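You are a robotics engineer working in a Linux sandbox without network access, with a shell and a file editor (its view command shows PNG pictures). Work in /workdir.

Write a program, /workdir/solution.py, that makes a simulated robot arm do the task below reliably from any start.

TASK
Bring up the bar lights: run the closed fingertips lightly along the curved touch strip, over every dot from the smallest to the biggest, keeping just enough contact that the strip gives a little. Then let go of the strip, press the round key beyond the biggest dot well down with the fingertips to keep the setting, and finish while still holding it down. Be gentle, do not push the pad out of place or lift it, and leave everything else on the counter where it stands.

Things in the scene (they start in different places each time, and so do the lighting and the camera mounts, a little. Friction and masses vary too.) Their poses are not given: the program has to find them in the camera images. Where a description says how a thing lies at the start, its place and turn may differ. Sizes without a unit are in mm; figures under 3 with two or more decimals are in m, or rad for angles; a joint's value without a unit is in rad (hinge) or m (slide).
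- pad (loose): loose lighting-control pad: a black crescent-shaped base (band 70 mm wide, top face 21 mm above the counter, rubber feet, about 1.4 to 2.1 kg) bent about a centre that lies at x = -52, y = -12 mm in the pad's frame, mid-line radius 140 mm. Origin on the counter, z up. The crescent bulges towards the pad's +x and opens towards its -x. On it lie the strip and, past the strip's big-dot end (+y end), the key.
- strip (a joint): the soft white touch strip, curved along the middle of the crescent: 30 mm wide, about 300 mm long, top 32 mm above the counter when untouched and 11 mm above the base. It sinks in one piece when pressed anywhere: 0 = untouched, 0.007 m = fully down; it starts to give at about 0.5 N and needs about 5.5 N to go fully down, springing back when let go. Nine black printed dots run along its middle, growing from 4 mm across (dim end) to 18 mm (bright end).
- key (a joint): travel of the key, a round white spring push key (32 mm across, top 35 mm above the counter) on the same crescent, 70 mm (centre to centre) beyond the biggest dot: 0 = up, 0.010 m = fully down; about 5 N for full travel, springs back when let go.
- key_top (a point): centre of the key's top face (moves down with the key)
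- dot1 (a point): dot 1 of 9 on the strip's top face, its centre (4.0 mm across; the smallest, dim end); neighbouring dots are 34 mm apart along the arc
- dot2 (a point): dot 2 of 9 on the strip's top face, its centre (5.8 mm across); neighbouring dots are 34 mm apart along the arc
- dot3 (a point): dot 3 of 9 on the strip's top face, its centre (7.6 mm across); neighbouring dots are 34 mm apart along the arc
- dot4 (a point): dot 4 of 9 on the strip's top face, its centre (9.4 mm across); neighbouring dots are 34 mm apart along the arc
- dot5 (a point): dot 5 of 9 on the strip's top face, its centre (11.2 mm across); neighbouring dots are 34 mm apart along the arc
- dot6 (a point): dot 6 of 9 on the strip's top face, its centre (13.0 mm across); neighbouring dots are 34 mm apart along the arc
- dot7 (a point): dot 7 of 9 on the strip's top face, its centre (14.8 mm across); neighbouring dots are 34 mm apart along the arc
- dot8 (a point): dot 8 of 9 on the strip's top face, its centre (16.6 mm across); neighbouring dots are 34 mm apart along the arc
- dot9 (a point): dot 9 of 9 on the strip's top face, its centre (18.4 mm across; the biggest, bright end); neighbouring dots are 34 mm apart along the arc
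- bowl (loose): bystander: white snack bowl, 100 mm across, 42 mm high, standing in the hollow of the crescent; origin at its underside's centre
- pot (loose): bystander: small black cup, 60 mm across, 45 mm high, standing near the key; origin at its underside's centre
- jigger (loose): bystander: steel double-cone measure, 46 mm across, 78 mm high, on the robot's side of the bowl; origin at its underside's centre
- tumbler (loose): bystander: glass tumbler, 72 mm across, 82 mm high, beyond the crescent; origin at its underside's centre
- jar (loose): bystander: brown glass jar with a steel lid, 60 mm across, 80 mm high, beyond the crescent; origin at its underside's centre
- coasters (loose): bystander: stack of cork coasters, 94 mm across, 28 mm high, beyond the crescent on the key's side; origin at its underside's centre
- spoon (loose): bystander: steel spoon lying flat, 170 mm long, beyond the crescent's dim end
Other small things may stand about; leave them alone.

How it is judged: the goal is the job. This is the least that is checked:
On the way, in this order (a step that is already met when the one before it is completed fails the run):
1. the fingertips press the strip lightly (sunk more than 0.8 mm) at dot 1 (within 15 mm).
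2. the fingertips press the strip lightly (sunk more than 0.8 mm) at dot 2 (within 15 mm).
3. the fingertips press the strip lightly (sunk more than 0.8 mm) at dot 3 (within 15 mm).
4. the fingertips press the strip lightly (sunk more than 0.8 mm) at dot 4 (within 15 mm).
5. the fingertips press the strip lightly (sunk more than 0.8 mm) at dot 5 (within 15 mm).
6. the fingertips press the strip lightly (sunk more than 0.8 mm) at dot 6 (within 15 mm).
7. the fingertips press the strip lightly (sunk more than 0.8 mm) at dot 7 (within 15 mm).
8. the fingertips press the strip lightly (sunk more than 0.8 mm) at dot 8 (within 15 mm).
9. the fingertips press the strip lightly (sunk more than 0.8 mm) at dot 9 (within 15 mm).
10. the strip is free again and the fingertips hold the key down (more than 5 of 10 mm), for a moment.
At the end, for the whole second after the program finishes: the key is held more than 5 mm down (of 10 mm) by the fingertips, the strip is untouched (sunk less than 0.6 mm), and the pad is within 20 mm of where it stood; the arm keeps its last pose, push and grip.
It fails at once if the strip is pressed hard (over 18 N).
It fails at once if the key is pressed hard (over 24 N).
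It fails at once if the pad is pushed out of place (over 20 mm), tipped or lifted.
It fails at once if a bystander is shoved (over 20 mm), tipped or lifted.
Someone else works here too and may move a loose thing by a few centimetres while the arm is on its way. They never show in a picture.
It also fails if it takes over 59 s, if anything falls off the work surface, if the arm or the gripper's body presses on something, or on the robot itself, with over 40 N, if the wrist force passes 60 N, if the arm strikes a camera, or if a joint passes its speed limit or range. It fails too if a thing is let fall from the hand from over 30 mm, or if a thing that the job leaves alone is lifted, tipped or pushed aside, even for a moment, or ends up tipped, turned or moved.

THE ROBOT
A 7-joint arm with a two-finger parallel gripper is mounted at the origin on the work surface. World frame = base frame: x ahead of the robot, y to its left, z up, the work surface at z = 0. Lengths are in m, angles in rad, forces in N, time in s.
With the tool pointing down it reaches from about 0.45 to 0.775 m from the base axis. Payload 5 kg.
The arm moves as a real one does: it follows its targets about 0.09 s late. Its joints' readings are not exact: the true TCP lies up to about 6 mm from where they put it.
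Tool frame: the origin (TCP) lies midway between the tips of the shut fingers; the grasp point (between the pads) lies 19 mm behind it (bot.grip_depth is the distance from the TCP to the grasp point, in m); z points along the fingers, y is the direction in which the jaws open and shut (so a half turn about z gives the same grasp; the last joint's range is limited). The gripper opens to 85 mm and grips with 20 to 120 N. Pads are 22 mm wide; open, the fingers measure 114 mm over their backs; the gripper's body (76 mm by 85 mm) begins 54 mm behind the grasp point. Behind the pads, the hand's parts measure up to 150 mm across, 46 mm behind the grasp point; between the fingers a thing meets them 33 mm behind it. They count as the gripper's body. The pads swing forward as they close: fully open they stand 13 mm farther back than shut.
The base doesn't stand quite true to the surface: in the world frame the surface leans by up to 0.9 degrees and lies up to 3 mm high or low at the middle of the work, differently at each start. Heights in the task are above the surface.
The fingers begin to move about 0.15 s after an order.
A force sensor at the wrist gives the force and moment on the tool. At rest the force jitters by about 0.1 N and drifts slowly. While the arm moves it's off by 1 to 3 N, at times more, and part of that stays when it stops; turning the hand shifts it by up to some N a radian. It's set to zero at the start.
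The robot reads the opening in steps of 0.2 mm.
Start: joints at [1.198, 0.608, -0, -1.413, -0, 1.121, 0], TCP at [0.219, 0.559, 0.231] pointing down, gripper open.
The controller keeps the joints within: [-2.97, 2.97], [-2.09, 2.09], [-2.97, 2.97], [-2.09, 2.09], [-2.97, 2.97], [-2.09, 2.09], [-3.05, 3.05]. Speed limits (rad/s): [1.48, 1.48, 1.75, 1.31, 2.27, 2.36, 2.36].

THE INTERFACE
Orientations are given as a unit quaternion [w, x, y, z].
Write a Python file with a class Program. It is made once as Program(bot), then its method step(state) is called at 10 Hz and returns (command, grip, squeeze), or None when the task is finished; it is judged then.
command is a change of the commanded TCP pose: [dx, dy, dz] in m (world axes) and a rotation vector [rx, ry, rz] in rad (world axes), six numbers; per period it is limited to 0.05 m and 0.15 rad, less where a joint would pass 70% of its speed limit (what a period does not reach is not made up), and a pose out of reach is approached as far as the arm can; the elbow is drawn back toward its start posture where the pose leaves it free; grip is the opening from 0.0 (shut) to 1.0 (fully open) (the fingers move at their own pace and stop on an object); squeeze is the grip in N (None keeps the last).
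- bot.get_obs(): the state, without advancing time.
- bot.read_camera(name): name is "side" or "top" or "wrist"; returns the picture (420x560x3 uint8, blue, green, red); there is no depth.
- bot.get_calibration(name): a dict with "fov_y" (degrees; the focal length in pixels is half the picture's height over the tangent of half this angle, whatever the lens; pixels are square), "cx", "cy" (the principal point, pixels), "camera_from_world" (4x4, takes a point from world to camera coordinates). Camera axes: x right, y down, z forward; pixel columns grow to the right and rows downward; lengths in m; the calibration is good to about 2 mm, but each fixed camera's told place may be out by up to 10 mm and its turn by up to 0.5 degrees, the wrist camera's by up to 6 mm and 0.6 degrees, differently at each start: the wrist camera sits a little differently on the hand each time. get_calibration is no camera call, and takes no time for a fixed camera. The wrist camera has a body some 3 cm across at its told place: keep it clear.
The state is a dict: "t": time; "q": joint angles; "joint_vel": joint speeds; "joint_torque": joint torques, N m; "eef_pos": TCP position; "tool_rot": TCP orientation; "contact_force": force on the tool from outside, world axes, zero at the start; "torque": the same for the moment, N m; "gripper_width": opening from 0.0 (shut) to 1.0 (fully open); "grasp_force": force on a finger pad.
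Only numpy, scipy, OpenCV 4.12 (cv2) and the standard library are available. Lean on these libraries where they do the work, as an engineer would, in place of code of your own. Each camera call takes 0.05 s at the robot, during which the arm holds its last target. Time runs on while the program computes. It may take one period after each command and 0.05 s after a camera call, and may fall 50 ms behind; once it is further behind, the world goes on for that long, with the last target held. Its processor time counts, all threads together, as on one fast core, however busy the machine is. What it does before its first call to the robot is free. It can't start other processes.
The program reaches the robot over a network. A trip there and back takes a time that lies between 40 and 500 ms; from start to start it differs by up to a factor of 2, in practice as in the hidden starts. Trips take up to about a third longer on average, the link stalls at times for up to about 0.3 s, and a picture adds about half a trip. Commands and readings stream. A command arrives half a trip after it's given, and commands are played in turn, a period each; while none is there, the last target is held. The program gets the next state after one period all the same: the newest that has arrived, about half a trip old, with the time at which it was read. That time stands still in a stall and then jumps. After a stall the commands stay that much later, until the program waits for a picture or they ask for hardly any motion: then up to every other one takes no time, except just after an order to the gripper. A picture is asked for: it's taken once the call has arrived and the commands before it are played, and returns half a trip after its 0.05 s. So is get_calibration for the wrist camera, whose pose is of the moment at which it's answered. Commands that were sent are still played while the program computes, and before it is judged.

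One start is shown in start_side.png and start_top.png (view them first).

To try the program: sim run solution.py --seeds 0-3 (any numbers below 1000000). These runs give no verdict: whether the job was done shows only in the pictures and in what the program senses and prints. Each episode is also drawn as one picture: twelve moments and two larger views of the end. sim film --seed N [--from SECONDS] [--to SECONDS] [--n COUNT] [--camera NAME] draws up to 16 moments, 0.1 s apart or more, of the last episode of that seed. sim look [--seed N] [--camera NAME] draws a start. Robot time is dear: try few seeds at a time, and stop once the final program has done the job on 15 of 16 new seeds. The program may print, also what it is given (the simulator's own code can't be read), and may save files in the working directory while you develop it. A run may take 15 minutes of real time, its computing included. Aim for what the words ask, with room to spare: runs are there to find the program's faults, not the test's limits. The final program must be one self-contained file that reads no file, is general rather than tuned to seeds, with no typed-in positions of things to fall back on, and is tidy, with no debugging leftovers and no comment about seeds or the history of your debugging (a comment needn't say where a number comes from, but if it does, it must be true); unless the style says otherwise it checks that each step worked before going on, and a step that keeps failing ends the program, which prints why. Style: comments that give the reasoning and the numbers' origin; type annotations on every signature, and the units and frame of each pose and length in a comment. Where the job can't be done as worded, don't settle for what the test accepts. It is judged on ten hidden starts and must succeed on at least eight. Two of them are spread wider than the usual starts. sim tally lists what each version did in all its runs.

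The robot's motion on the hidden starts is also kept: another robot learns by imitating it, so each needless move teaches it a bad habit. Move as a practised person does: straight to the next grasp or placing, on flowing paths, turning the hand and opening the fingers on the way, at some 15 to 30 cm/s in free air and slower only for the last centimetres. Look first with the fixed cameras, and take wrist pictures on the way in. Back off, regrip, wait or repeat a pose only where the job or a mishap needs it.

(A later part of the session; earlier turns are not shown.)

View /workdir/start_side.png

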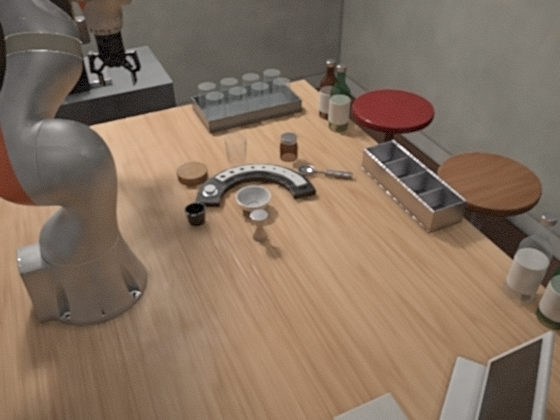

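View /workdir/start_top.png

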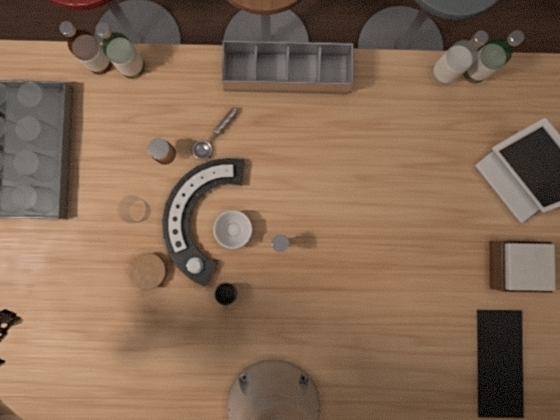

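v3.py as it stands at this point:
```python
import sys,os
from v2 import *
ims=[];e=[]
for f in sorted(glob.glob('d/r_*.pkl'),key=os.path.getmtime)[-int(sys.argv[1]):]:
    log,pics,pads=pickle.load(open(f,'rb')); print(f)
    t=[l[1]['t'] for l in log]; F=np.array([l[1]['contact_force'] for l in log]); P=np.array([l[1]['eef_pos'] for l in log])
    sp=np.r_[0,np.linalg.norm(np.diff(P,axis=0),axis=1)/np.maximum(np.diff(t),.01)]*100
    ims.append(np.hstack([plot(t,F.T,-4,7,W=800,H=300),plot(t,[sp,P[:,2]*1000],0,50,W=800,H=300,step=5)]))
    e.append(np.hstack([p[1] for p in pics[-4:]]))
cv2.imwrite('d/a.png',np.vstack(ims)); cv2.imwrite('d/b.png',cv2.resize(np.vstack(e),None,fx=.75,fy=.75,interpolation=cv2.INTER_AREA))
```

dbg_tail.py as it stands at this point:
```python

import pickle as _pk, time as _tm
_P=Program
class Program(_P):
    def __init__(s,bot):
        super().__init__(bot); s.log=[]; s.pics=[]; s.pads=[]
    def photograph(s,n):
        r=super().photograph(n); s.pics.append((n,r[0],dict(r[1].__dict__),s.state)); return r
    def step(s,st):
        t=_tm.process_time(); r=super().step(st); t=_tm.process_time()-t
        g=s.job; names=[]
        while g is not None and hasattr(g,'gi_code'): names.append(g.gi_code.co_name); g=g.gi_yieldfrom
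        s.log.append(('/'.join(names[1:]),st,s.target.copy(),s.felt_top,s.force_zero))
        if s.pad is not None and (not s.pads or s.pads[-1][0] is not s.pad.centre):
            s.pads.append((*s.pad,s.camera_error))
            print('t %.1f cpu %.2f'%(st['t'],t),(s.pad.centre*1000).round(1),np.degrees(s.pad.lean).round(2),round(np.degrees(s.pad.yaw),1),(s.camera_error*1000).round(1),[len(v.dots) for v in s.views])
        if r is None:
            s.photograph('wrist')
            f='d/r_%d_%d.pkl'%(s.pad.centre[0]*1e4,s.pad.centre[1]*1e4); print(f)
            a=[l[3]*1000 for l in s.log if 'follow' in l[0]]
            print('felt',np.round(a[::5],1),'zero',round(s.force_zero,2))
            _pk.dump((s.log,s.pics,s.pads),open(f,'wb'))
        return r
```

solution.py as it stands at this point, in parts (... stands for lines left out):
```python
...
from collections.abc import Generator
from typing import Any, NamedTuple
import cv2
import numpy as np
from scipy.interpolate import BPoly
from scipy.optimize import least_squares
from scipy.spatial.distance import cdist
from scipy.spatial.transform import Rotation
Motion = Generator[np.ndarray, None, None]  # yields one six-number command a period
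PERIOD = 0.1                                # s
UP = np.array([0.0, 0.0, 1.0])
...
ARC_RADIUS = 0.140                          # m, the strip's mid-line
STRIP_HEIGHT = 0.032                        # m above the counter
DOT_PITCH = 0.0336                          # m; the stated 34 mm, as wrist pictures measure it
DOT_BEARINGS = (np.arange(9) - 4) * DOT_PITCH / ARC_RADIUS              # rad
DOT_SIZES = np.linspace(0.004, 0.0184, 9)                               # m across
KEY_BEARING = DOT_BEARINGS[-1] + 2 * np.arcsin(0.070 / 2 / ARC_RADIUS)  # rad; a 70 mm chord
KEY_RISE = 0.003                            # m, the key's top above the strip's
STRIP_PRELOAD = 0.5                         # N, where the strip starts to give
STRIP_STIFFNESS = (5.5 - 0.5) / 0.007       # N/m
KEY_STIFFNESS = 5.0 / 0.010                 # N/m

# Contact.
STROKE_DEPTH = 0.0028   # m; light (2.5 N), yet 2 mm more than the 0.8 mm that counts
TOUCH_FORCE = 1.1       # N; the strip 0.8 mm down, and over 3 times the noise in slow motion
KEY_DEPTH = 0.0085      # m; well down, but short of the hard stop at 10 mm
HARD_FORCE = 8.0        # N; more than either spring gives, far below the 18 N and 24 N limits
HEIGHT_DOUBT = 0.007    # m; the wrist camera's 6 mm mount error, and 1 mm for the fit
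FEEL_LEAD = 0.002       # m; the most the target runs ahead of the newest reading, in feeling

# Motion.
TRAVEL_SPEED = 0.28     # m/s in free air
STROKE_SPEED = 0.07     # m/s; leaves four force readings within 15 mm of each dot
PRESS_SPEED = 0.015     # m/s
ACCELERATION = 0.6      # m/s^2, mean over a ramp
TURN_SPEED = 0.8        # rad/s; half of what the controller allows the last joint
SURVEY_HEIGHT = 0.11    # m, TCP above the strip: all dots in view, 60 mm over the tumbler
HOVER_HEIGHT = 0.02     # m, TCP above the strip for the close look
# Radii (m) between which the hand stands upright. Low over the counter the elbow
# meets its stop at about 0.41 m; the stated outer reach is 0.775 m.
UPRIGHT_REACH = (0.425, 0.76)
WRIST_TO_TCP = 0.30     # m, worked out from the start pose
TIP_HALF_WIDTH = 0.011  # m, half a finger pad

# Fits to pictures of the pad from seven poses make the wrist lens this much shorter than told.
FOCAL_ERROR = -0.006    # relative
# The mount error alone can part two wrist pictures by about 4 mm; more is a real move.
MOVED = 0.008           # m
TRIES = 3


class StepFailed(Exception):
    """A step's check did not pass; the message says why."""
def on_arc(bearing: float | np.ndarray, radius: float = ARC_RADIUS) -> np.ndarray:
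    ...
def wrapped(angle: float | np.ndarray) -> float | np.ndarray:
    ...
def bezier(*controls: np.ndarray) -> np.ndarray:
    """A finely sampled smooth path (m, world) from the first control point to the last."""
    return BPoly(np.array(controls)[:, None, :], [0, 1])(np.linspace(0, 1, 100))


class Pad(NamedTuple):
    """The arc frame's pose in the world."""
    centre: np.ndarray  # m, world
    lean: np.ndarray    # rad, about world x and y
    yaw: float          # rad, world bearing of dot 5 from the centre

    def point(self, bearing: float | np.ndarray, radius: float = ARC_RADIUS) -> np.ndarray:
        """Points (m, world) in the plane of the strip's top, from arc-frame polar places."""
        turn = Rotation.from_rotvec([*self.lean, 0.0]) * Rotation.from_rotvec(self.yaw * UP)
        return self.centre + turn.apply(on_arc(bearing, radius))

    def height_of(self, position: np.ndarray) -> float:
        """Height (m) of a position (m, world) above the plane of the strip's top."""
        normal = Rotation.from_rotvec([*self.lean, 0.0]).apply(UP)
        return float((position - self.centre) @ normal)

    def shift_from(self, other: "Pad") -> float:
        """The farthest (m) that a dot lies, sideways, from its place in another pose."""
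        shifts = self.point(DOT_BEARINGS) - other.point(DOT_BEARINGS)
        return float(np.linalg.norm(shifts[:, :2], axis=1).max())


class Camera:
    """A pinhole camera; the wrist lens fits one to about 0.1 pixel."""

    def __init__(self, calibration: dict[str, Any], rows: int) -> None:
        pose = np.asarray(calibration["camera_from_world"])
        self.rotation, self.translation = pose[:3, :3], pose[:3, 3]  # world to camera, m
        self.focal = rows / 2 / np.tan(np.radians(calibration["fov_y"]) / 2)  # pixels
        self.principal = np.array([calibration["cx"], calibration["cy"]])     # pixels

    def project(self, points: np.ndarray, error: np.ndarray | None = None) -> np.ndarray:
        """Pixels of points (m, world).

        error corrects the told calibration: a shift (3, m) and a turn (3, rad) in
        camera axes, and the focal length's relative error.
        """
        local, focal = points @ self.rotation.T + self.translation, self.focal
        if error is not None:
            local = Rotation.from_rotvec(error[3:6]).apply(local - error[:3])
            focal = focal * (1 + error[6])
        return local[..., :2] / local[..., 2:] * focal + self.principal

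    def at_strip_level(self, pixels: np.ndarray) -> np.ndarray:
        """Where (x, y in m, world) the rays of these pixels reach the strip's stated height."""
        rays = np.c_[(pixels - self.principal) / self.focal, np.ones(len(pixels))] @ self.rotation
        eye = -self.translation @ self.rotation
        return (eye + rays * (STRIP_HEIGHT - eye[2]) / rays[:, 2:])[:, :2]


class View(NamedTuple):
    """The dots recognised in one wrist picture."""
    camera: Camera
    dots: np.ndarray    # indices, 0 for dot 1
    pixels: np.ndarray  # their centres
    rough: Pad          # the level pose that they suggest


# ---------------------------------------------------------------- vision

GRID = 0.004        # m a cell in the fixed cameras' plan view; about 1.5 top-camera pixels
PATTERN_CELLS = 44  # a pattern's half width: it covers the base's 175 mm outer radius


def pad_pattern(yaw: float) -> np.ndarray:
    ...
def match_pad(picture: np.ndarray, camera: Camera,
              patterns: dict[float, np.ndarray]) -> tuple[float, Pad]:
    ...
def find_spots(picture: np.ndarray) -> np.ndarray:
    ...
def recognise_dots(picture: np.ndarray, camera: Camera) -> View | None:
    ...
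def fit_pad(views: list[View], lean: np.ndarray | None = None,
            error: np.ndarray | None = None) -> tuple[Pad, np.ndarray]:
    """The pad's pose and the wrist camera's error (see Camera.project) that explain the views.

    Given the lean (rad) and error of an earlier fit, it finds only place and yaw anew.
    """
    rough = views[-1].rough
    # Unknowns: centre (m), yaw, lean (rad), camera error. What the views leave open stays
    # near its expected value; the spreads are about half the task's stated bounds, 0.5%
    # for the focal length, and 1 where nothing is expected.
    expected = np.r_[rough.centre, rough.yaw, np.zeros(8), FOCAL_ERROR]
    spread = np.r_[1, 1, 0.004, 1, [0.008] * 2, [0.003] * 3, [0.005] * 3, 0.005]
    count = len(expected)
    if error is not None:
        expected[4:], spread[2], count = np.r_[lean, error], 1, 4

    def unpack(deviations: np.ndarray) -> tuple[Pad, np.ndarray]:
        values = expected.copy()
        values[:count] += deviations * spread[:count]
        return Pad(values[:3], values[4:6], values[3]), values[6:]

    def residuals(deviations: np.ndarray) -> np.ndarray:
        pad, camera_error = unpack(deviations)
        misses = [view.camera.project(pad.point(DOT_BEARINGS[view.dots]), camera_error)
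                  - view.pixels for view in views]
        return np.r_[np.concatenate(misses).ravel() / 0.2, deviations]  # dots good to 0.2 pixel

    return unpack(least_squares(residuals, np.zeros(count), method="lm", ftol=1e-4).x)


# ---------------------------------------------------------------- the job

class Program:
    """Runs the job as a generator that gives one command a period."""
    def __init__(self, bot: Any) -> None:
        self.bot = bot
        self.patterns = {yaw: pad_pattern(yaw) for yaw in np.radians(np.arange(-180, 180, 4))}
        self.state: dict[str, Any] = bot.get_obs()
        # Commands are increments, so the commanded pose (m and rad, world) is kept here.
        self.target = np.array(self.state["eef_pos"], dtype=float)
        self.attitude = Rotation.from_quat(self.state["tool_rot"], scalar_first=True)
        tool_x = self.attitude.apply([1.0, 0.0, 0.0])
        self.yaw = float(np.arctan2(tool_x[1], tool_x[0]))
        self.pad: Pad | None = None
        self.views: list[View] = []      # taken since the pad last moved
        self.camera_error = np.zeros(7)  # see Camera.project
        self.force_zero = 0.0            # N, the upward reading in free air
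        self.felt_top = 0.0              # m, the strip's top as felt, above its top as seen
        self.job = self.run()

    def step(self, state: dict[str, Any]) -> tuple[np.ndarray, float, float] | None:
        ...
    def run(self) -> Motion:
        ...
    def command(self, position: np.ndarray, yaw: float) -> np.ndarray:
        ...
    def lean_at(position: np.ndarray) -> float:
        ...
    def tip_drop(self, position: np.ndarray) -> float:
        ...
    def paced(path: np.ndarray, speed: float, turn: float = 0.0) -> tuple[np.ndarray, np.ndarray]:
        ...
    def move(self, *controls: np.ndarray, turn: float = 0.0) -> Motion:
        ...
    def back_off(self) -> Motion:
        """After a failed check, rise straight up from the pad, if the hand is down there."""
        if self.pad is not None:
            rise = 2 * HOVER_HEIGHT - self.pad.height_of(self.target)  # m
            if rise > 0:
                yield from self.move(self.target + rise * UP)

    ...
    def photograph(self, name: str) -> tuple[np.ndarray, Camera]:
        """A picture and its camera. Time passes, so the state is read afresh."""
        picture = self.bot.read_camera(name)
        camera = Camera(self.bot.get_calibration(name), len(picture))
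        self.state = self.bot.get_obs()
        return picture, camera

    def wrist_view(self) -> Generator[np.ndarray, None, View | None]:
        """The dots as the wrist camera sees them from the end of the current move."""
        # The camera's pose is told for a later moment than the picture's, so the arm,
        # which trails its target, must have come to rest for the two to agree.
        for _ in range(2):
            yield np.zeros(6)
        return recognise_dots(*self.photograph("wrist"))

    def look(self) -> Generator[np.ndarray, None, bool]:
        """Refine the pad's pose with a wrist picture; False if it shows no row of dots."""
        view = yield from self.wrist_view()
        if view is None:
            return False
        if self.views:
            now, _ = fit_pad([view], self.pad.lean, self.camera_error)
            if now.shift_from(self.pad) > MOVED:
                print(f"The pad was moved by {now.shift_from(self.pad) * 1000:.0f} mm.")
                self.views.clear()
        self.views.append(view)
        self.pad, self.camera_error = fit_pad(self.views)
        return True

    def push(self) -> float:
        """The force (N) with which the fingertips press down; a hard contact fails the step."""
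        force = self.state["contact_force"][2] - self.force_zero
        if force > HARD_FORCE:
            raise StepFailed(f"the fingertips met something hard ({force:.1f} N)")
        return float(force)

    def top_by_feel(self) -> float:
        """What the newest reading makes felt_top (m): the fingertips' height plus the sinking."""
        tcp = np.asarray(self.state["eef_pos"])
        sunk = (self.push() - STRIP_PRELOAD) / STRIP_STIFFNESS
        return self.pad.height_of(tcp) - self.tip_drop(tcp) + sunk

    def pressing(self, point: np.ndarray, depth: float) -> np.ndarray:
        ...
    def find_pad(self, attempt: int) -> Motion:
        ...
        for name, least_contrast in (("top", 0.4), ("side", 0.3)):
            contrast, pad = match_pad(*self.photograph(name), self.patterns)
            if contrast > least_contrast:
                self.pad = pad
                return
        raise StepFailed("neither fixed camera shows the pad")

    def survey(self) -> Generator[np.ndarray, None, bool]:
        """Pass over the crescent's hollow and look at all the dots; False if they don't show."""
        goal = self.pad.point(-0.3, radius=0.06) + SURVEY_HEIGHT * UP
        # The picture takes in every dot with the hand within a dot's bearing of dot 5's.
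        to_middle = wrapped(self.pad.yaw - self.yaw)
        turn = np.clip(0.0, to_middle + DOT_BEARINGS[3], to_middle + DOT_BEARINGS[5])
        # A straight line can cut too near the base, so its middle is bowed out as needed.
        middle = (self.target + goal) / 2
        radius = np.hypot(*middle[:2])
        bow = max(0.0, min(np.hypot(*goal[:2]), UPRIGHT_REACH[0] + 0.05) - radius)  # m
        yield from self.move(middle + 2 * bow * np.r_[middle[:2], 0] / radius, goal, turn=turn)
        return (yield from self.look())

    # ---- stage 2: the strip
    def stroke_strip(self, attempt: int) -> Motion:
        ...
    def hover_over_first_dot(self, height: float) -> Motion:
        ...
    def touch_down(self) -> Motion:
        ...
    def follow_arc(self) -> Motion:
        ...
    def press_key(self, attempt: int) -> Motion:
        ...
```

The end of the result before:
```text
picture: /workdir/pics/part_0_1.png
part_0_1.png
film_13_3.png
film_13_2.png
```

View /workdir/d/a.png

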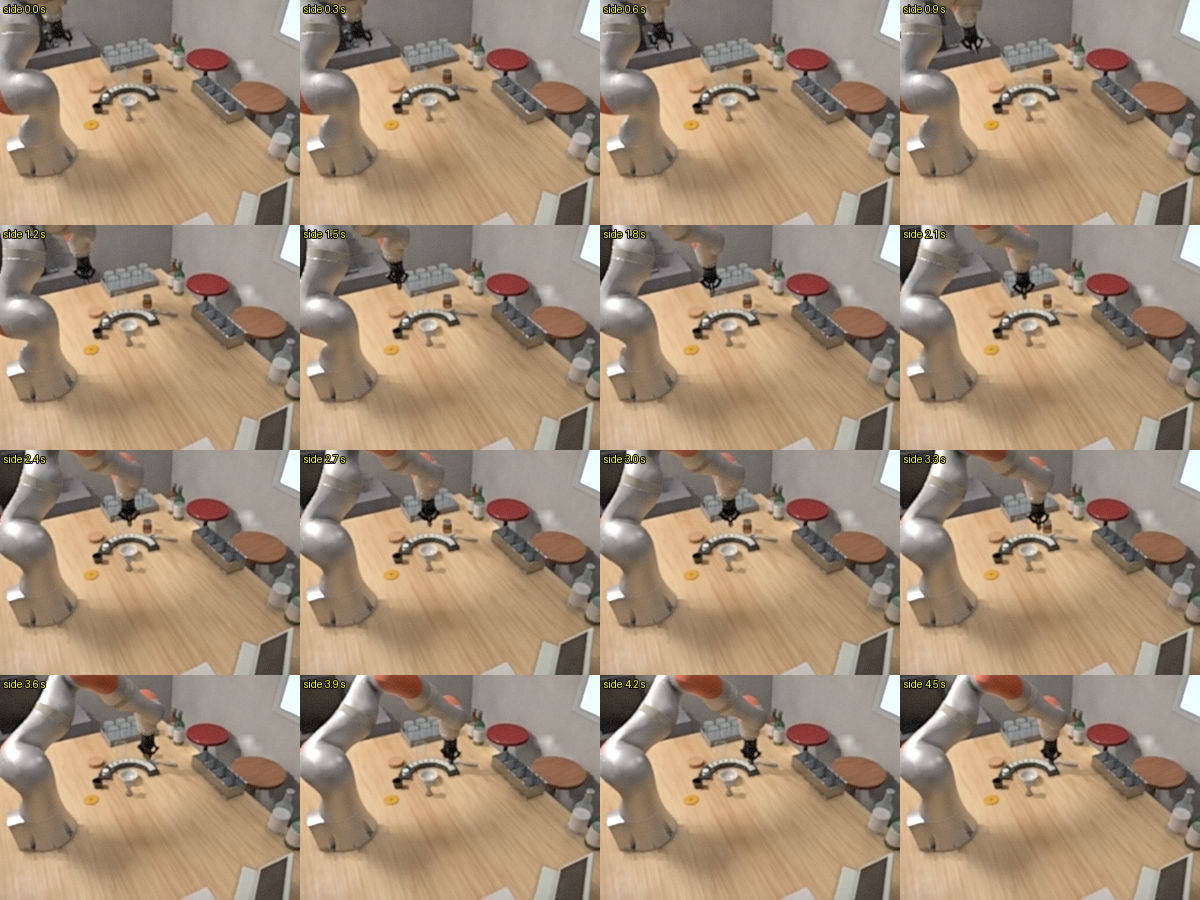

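```bash
cd /workdir; python3 - <<'E'
s=open('solution.py').read()
def rep(a,b):
    global s
    assert s.count(a)==1,a
    s=s.replace(a,b)
def between(a,b,new):
    global s
    i=s.index(a); j=s.index(b,i) if b else len(s)
    s=s[:i]+new+s[j:]
rep('HOVER_HEIGHT = 0.02     # m, TCP above the strip for the close look','HOVER_HEIGHT = 0.05     # m, TCP above the strip for the close look: about six dots in view')
between('# The mount error alone','TRIES =','''MOVED = 0.008           # m; a shift of the pad that uses up half the 15 mm allowed at a dot
''')
rep('''STROKE_DEPTH = 0.0028   # m; light (2.5 N), yet 2 mm more than the 0.8 mm that counts
TOUCH_FORCE = 1.1       # N; the strip 0.8 mm down, and over 3 times the noise in slow motion
''','''LEAST_DEPTH = 0.0008    # m; from here on the strip counts as pressed
STROKE_DEPTH = 0.0028   # m; light (2.5 N), with 2 mm to spare
TOUCH_FORCE = STRIP_PRELOAD + STRIP_STIFFNESS * LEAST_DEPTH  # N; 3 times the noise in slow motion
''')
rep("HARD_FORCE = 8.0        # N; more than either spring gives, far below the 18 N and 24 N limits",
    "HARD_FORCE = 9.0        # N; over either spring's full force, and half the strip's 18 N limit")
rep('''    rough: Pad          # the level pose that they suggest
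''','''    rough: Pad          # the level pose that they suggest


class Fit(NamedTuple):
    """What a set of wrist pictures tells."""
    pad: Pad
    camera_error: np.ndarray  # see Camera.project
    misfit: float             # sum of squared deviations, each in units of its spread
''')
rep("error: np.ndarray | None = None) -> tuple[Pad, np.ndarray]:","error: np.ndarray | None = None) -> Fit:")
rep('''    return unpack(least_squares(residuals, np.zeros(count), method="lm", ftol=1e-4).x)
''','''    solution = least_squares(residuals, np.zeros(count), method="lm", ftol=1e-4)
    return Fit(*unpack(solution.x), 2 * solution.cost)
''')
rep('''        self.force_zero = 0.0            # N, the upward reading in free air
''','''        self.force_zero = np.zeros(3)    # N, world axes: the reading in free air
''')
rep("rise = 2 * HOVER_HEIGHT - self.pad.height_of(self.target)  # m\n            if rise > 0:","rise = HOVER_HEIGHT - self.pad.height_of(self.target)  # m\n            if rise > HOVER_HEIGHT / 2:")
between('    def wrist_view(','    def top_by_feel','''    def wrist_view(self) -> Generator[np.ndarray, None, View | None]:
        """The dots as the wrist camera sees them from the end of a free-air move."""
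        # The camera's pose is told for a later moment than the picture's, so the arm,
        # which trails its target, must have come to rest for the two to agree.
        for _ in range(2):
            yield np.zeros(6)
        return recognise_dots(*self.photograph("wrist"))

    def learn_from(self, view: View) -> None:
        """Refine the pad's pose with a new view; earlier ones that disagree with it are dropped."""
        self.views.append(view)
        fit = fit_pad(self.views)
        # Two views of a pad at rest leave a misfit near 10; a shift of 1 cm gives hundreds.
        if len(self.views) > 1 and fit.misfit > 50:
            print("The pad has been moved; following it.")
            self.views = [view]
            fit = fit_pad(self.views)
        self.pad, self.camera_error = fit.pad, fit.camera_error

    def push(self) -> float:
        """The force (N) with which the fingertips press down; any hard contact fails the step."""
        force = self.state["contact_force"] - self.force_zero
        if np.linalg.norm(force) > HARD_FORCE:
            raise StepFailed(f"the hand met something hard ({np.linalg.norm(force):.1f} N)")
        return float(force[2])

''')
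between('    def survey(','        goal = self.pad.point(-0.3','''    def survey(self) -> Generator[np.ndarray, None, View | None]:
        """Look at all the dots from over the crescent's hollow, a little towards dot 1."""
''')
between("        return (yield from self.look())\n\n    # ---- stage 2",None,'''        return (yield from self.wrist_view())

    # ---- stage 2: the strip

    def stroke_strip(self, attempt: int) -> Motion:
        """Come in over the dim end, touch down on dot 1 and stroke to dot 9."""
        self.views.clear()
        view = yield from self.survey()
        if view is not None:  # without it, the close looks can still do the work
            self.learn_from(view)
        # A new try looks from higher up: it sees more, and any glare falls elsewhere.
        yield from self.look_closely(HOVER_HEIGHT * (1 + attempt / 2))
        yield from self.touch_down()
        track = yield from self.follow_arc()
        self.check_stroke(track)

    def look_closely(self, height: float) -> Motion:
        """Look from a height (m) above the dim end, until two views in a row agree."""
        # The hand keeps its yaw after this, as turning shifts the force reading. With that of
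        # dot 4 it has its narrow side towards the tall jar and tumbler. If the pad has moved,
        # a further look with dot 6's yaw gives back the turn that the fit needs.
        for bearing in DOT_BEARINGS[[3, 5, 3]]:
            goal = self.pad.point(DOT_BEARINGS[1], radius=0.12) + height * UP
            above = np.r_[goal[:2], (goal[2] + self.target[2]) / 2]  # so it comes down late
            yield from self.move(above, goal, turn=wrapped(self.pad.yaw + bearing - self.yaw))
            view = yield from self.wrist_view()
            if view is None:
                raise StepFailed("the wrist camera does not show the dots")
            self.learn_from(view)
            if len(self.views) > 1:
                return
        raise StepFailed("the pad does not stay in one place")

    def touch_down(self) -> Motion:
        """Lower the fingertips onto dot 1 until the strip gives."""
        # The hand is at rest in free air here, which is when the sensor reads best.
        self.force_zero = np.array(self.state["contact_force"])
        self.felt_top = 0.0
        dot = self.pad.point(DOT_BEARINGS[0])
        over = self.pressing(dot, -HEIGHT_DOUBT)
        floor = self.pressing(dot, HEIGHT_DOUBT + STROKE_DEPTH)[2]  # m, world z
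        yield from self.move(np.r_[over[:2], (over[2] + self.target[2]) / 2], over)
        tops: dict[float, float] = {}  # by time of reading, as a stalled link repeats itself
        deadline = self.state["t"] + 7.0  # s; about twice the longest search
        while len(tops) < 3:  # three readings in a row are no noise
            height = self.state["eef_pos"][2]  # m, world z
            # Readings from higher up are of the quick descent, and show the hand's inertia.
            if self.push() > TOUCH_FORCE and height < over[2]:
                tops[self.state["t"]] = self.top_by_feel()
                self.felt_top = float(np.mean(list(tops.values())))
                z = self.pressing(dot, STROKE_DEPTH)[2]
            else:
                # Readings come late. Keeping the target close below the newest one
                # bounds the overshoot, however long the link takes.
                tops.clear()
                z = min(self.target[2], height - FEEL_LEAD)
            if self.target[2] < floor or self.state["t"] > deadline:
                raise StepFailed("the strip is not felt at dot 1")
            rise = np.clip(z - self.target[2], -FEEL_LEAD / 3, FEEL_LEAD / 3)  # m; evens the pace
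            yield self.command(self.target + rise * UP, self.yaw)

    def follow_arc(self) -> Generator[np.ndarray, None, np.ndarray]:
        """Slide lightly from dot 1 to dot 9; returns rows of TCP x, y (m, world) and force (N)."""
        arc = self.pad.point(np.linspace(DOT_BEARINGS[0], DOT_BEARINGS[-1], 100))
        first_top, last_time = self.felt_top, None
        track: list[np.ndarray] = []
        for point, share in zip(*self.paced(arc, STROKE_SPEED)):
            if self.state["t"] != last_time:
                last_time = self.state["t"]
                track.append(np.r_[self.state["eef_pos"][:2], self.push()])
                if len(track) >= 4 and all(row[2] < STRIP_PRELOAD for row in track[-4:]):
                    raise StepFailed("the fingertips ran off the strip")
                # The seen lean sets the height and the force only trims it: averaged over
                # about six readings, and by no more than that lean can be out (the camera's
                # 0.6 degrees make 2.5 mm at dot 9), so a drifting sensor cannot take over.
                trim = self.felt_top + (self.top_by_feel() - self.felt_top) / 6 - first_top
                most = 0.0005 + 0.002 * share  # m
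                self.felt_top = first_top + float(np.clip(trim, -most, most))
            yield self.command(self.pressing(point, STROKE_DEPTH), self.yaw)
        return np.array(track)

    def check_stroke(self, track: np.ndarray) -> None:
        """Check the stroke by its forces (track as from follow_arc), and by a picture at its end."""
        # The hand stops at dot 9 anyway, and from so low a speed it needs no time to settle.
        view = recognise_dots(*self.photograph("wrist"))
        track = np.vstack([track, np.r_[self.state["eef_pos"][:2], self.push()]])
        forces = []
        for gaps in cdist(self.pad.point(DOT_BEARINGS)[:, :2], track[:, :2]):
            forces.append(np.median(track[np.argsort(gaps)[:3], 2]))
            # A stalled link can hide the readings for most of a pitch.
            if forces[-1] < TOUCH_FORCE or gaps.min() > DOT_PITCH:
                raise StepFailed(f"the strip was not pressed at dot {len(forces)}")
        print(f"Stroked the nine dots with {min(forces):.1f} to {max(forces):.1f} N.")
        if view is None:
            return  # the forces alone must do
        now = fit_pad([view], self.pad.lean, self.camera_error).pad
        sunk, shift = -self.pad.height_of(now.centre), now.shift_from(self.pad)  # m
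        finding = f"the strip is seen {sunk * 1000:.1f} mm down, {shift * 1000:.1f} mm off the path"
        if sunk < LEAST_DEPTH or shift > MOVED:
            raise StepFailed(finding)
        print(f"At dot 9 {finding}.")

    # ---- stage 3: the key

    def press_key(self, attempt: int) -> Motion:
        """Let go of the strip, hop to the key, press it and check that it pushes back."""
        if attempt:
            view = yield from self.survey()
            if view is None:
                raise StepFailed("the wrist camera does not show the dots")
            self.pad = fit_pad([view], self.pad.lean, self.camera_error).pad
        key = self.pad.point(KEY_BEARING) + KEY_RISE * UP
        # The stroke has given the height to about 1 mm, so the hop can end 3 mm over the key.
        # It leaves the strip straight up and comes straight down, clearing both by some 2 cm.
        over = self.pressing(key, -0.003)
        crest = max(self.target[2], over[2] + 0.022)  # m, world z
        yield from self.move(np.r_[self.target[:2], crest], np.r_[over[:2], crest], over)
        points, _ = self.paced(bezier(over, self.pressing(key, KEY_DEPTH)), PRESS_SPEED)
        for point in points:
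            self.push()  # stops at a hard contact
            yield self.command(point, self.yaw)
        for _ in range(TRIES):
            force = yield from self.resting_push()
            # Good from 6 mm down (5 mm count) to 1 N over the spring's full 5 N.
            if 0.006 * KEY_STIFFNESS < force < 6.0:
                print(f"Holding the key down with {force:.1f} N.")
                return
            nudge = 0.001 * np.sign(force - KEY_DEPTH * KEY_STIFFNESS)  # m, upwards
            yield self.command(self.target + nudge * UP, self.yaw)
        raise StepFailed(f"the key pushes back with {force:.1f} N, unlike its spring")

    def resting_push(self) -> Generator[np.ndarray, None, float]:
        """The downward force (N) once the hand has reached its target: a median of three readings."""
        forces: dict[float, float] = {}   # by time of reading
        deadline = self.state["t"] + 2.0  # s; several times the link's delay
        while len(forces) < 3:
            force = self.push()
            if np.linalg.norm(self.state["eef_pos"] - self.target) < 0.0008:  # under one nudge
                forces[self.state["t"]] = force
            elif self.state["t"] > deadline:
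                raise StepFailed("the hand does not reach its target")
            yield np.zeros(6)
        return float(np.median(list(forces.values())))
''')
rep("FEEL_LEAD = 0.002       #","FEEL_LEAD = 0.0024      #")
open('solution.py','w').write(s)
E
cat > off2.py <<'E'
import pickle,glob,numpy as np
from solution import *
np.set_printoptions(precision=2,suppress=True,linewidth=170)
def cam(d,sh=np.zeros(3)):
    c=Camera.__new__(Camera); c.__dict__.update(d); c.translation=c.translation-c.rotation@sh; return c
for f in sorted(glob.glob('d/r_*.pkl'))[:5]:
    log,pics,pads=pickle.load(open(f,'rb'))
    a,b=[recognise_dots(p[1],cam(p[2])) for p in pics[1:3]]; F=fit_pad([a,b]); print(f,F.misfit)
    for m in (.002,.004,.007,.01,.02):
        o=[]
        for ang in np.arange(8)*np.pi/4:
            G=fit_pad([a._replace(camera=cam(pics[1][2],m*np.array([np.cos(ang),np.sin(ang),0]))),b]); o.append('%4d/%4.1f/%.1f'%(G.misfit,G.pad.shift_from(F.pad)*1000,np.degrees(np.linalg.norm(G.pad.lean-F.pad.lean))))
        print(m,*o)
E
python3 off2.py
sed -i "s/round(s.force_zero,2)/s.force_zero.round(2)/; s/\[len(v.dots) for v in s.views\])/[len(v.dots) for v in s.views],round(fit_pad(s.views).misfit,1) if s.views else '')/" dbg_tail.py
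cat solution.py dbg_tail.py > dbg.py; sim run dbg.py --seeds 4-7; python3 v3.py 4
```

View /workdir/d/a.png

View /workdir/d/b.png

```text
d/r_4115_-617.pkl 5.505274381208826
0.002    7/ 3.8/0.0    8/ 3.6/0.0    8/ 4.0/0.1    8/ 4.3/0.1    7/ 3.8/0.0    5/ 3.6/0.0    5/ 4.0/0.1    6/ 4.3/0.1
0.004   11/ 7.5/0.0   13/ 7.1/0.1   15/ 7.9/0.1   14/ 8.6/0.1   11/ 7.6/0.0    9/ 7.1/0.1    9/ 7.9/0.1   10/ 8.6/0.1
0.007   24/13.2/0.0   28/12.5/0.1   31/13.9/0.2   30/15.1/0.2   24/13.2/0.1   20/12.5/0.1   21/13.9/0.2   23/15.1/0.2
0.01   44/18.8/0.1   49/17.8/0.2   55/19.8/0.3   54/21.5/0.3   44/18.9/0.1   38/17.8/0.2   40/19.8/0.3   43/21.5/0.3
0.02  162/37.6/0.1  169/35.6/0.4  191/39.7/0.6  190/43.0/0.5  162/37.9/0.2  148/35.6/0.4  161/39.7/0.6  169/43.1/0.5
d/r_4296_-1126.pkl 7.508349463104194
0.002    5/ 3.7/0.0    6/ 4.1/0.1    7/ 4.0/0.0   10/ 3.3/0.0   12/ 3.7/0.0   12/ 4.1/0.1   10/ 4.0/0.0    7/ 3.3/0.0
0.004    7/ 7.3/0.1    7/ 8.3/0.1   11/ 8.0/0.1   15/ 6.6/0.0   19/ 7.3/0.1   20/ 8.3/0.1   16/ 8.0/0.1   10/ 6.6/0.0
0.007   15/12.8/0.2   17/14.5/0.2   21/14.0/0.1   29/11.5/0.0   37/12.8/0.2   39/14.5/0.2   30/14.0/0.1   20/11.5/0.0
0.01   30/18.3/0.2   33/20.7/0.3   39/20.1/0.2   48/16.5/0.1   61/18.3/0.2   65/20.7/0.3   52/20.0/0.2   35/16.5/0.1
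0.02  129/36.7/0.5  143/41.4/0.6  148/40.1/0.4  159/32.9/0.1  191/36.6/0.5  207/41.5/0.6  174/40.0/0.3  133/32.9/0.1
d/r_4663_1939.pkl 4.510578456666699
0.002    4/ 4.3/0.1    3/ 3.8/0.0    3/ 3.4/0.0    5/ 3.9/0.1    7/ 4.3/0.1    8/ 3.8/0.0    8/ 3.4/0.0    6/ 3.9/0.1
0.004    8/ 8.6/0.1    5/ 7.6/0.0    6/ 6.9/0.1   10/ 7.8/0.1   14/ 8.6/0.1   15/ 7.6/0.0   14/ 6.9/0.1   12/ 7.8/0.1
0.007   20/15.0/0.2   14/13.2/0.1   15/12.0/0.1   23/13.7/0.2   30/15.0/0.2   31/13.2/0.1   29/12.0/0.1   26/13.7/0.2
0.01   40/21.4/0.3   29/18.9/0.1   30/17.2/0.2   44/19.6/0.3   54/21.4/0.3   54/18.9/0.1   51/17.1/0.2   48/19.6/0.3
0.02  161/42.8/0.5  129/37.6/0.2  130/34.3/0.3  167/39.1/0.6  189/42.8/0.5  179/37.9/0.2  171/34.2/0.3  176/39.1/0.6
d/r_4871_-1325.pkl 8.003284299430605
0.002   10/ 3.6/0.0    8/ 4.0/0.1    7/ 4.4/0.0    7/ 3.7/0.0    9/ 3.6/0.0   11/ 4.0/0.1   12/ 4.4/0.0   11/ 3.7/0.0
0.004   15/ 7.1/0.1   12/ 8.1/0.1   10/ 8.7/0.1    9/ 7.5/0.0   13/ 7.1/0.1   17/ 8.1/0.1   19/ 8.7/0.1   18/ 7.4/0.0
0.007   28/12.4/0.1   25/14.2/0.2   21/15.3/0.2   19/13.1/0.0   25/12.4/0.1   34/14.2/0.2   38/15.3/0.2   34/13.0/0.0
0.01   49/17.8/0.2   45/20.2/0.3   40/21.8/0.2   36/18.7/0.1   43/17.7/0.2   59/20.2/0.3   64/21.8/0.2   57/18.6/0.1
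0.02  168/35.6/0.4  172/40.5/0.6  160/43.6/0.5  141/37.5/0.1  157/35.5/0.4  199/40.5/0.6  209/43.6/0.5  182/37.1/0.1
seed 4: ran (15.07 s, 0.09 s of it while the program computed)
  peaks (forces smoothed over 0.04 s; joint_speed as a share of its limit): {'wrist_N': 4.24, 'joint_speed': 0.36}
  printed:
    t 0.0 cpu 0.09 [492. -28.  32.] [0. 0.] -44.0 [0. 0. 0. 0. 0. 0. 0.] [] 
    t 3.5 cpu 0.01 [499.6 -35.3  33.7] [-0.01  0.23] -44.3 [-0.  -0.3  0.9 -1.6  0.7  0.2 -4.7] [9] 1.6
    t 4.9 cpu 0.02 [497.7 -33.7  33.9] [-0.08  0.37] -44.3 [-0.8  2.1  1.7 -1.5 -1.  -1.3 -5.7] [9, 6] 3.7
    Stroked the nine dots with 2.1 to 2.8 N.
    At dot 9 the strip is seen 2.2 mm down, 0.4 mm off the path.
    Holding the key down with 4.5 N.
    d/r_4977_-336.pkl
    felt [5.1 5.  5.1 5.  5.1 5.2 5.5 5.2 5.1] zero [ 0.67  1.14 -0.15]
seed 5: ran (14.57 s, 0.09 s of it while the program computed)
  peaks (forces smoothed over 0.04 s; joint_speed as a share of its limit): {'wrist_N': 4.78, 'joint_speed': 0.46}
  printed:
    t 0.0 cpu 0.09 [400. 100.  32.] [0. 0.] -20.0 [0. 0. 0. 0. 0. 0. 0.] [] 
    t 2.9 cpu 0.02 [403.8  96.   32.9] [ 0.54 -0.04] -21.7 [-0.  -0.1  0.5 -0.3 -3.6 -1.  -4.9] [9] 3.5
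    t 4.4 cpu 0.02 [399.6  98.4  32.8] [0.64 0.07] -21.8 [-1.5  3.5  1.5  1.9 -2.2 -2.1 -3.2] [9, 6] 6.8
    Stroked the nine dots with 2.2 to 3.1 N.
    At dot 9 the strip is seen 2.7 mm down, 2.4 mm off the path.
    Holding the key down with 4.3 N.
    d/r_3996_983.pkl
    felt [1.2 1.3 1.4 1.4 1.6 2.  2.3 2.4 2.3] zero [ 0.97 -0.23  0.39]
seed 6: ran (15.35 s, 0.09 s of it while the program computed)
  peaks (forces smoothed over 0.04 s; joint_speed as a share of its limit): {'wrist_N': 5.07, 'joint_speed': 0.38}
  printed:
    t 0.0 cpu 0.10 [416. -68.  32.] [0. 0.] -8.0 [0. 0. 0. 0. 0. 0. 0.] [] 
    t 3.5 cpu 0.02 [418.2 -67.4  38.7] [0.28 0.2 ] -10.8 [-0.  -1.   3.6 -2.4 -2.5 -0.7 -2.9] [9] 6.7
    t 4.9 cpu 0.02 [416.7 -65.1  39. ] [0.19 0.33] -10.8 [-2.5  0.3  4.2 -2.2 -3.2 -2.5 -4.2] [9, 6] 9.6
    Stroked the nine dots with 2.0 to 2.7 N.
    At dot 9 the strip is seen 2.6 mm down, 1.7 mm off the path.
    Holding the key down with 4.1 N.
    d/r_4166_-650.pkl
    felt [-0.5 -0.4 -0.5 -0.5 -0.7 -0.8 -0.8 -0.9 -0.9] zero [-0.04 -0.78 -0.01]
seed 7: ran (15.51 s, 0.09 s of it while the program computed)
  peaks (forces smoothed over 0.04 s; joint_speed as a share of its limit): {'wrist_N': 4.79, 'joint_speed': 0.37}
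  printed:
    t 0.0 cpu 0.10 [480.  32.  32.] [0. 0.] -52.0 [0. 0. 0. 0. 0. 0. 0.] [] 
    t 3.3 cpu 0.02 [478.1  31.2  36.1] [ 0.51 -0.22] -51.7 [-0.  -0.6  2.2 -1.8 -3.8 -1.1 -3.9] [9] 4.8
    t 4.7 cpu 0.02 [477.9  31.7  36. ] [ 0.69 -0.24] -51.7 [ 0.3 -0.4  2.2 -1.2 -1.7 -0.4 -2.3] [9, 6] 6.0
    Stroked the nine dots with 2.3 to 3.0 N.
    At dot 9 the strip is seen 2.2 mm down, 0.8 mm off the path.
    Holding the key down with 4.1 N.
    d/r_4779_316.pkl
    felt [-0.1 -0.2 -0.1  0.1  0.1  0.5  0.5  1.1  1. ] zero [-0.34 -0.12  0.36]
seed 4 drawn, picture: /workdir/pics/film_17_4.png
seed 5 drawn, picture: /workdir/pics/film_17_5.png
seed 6 drawn, picture: /workdir/pics/film_17_6.png
seed 7 drawn, picture: /workdir/pics/film_17_7.png
4 run
d/r_3996_983.pkl
d/r_4779_316.pkl
d/r_4977_-336.pkl
d/r_4166_-650.pkl
```

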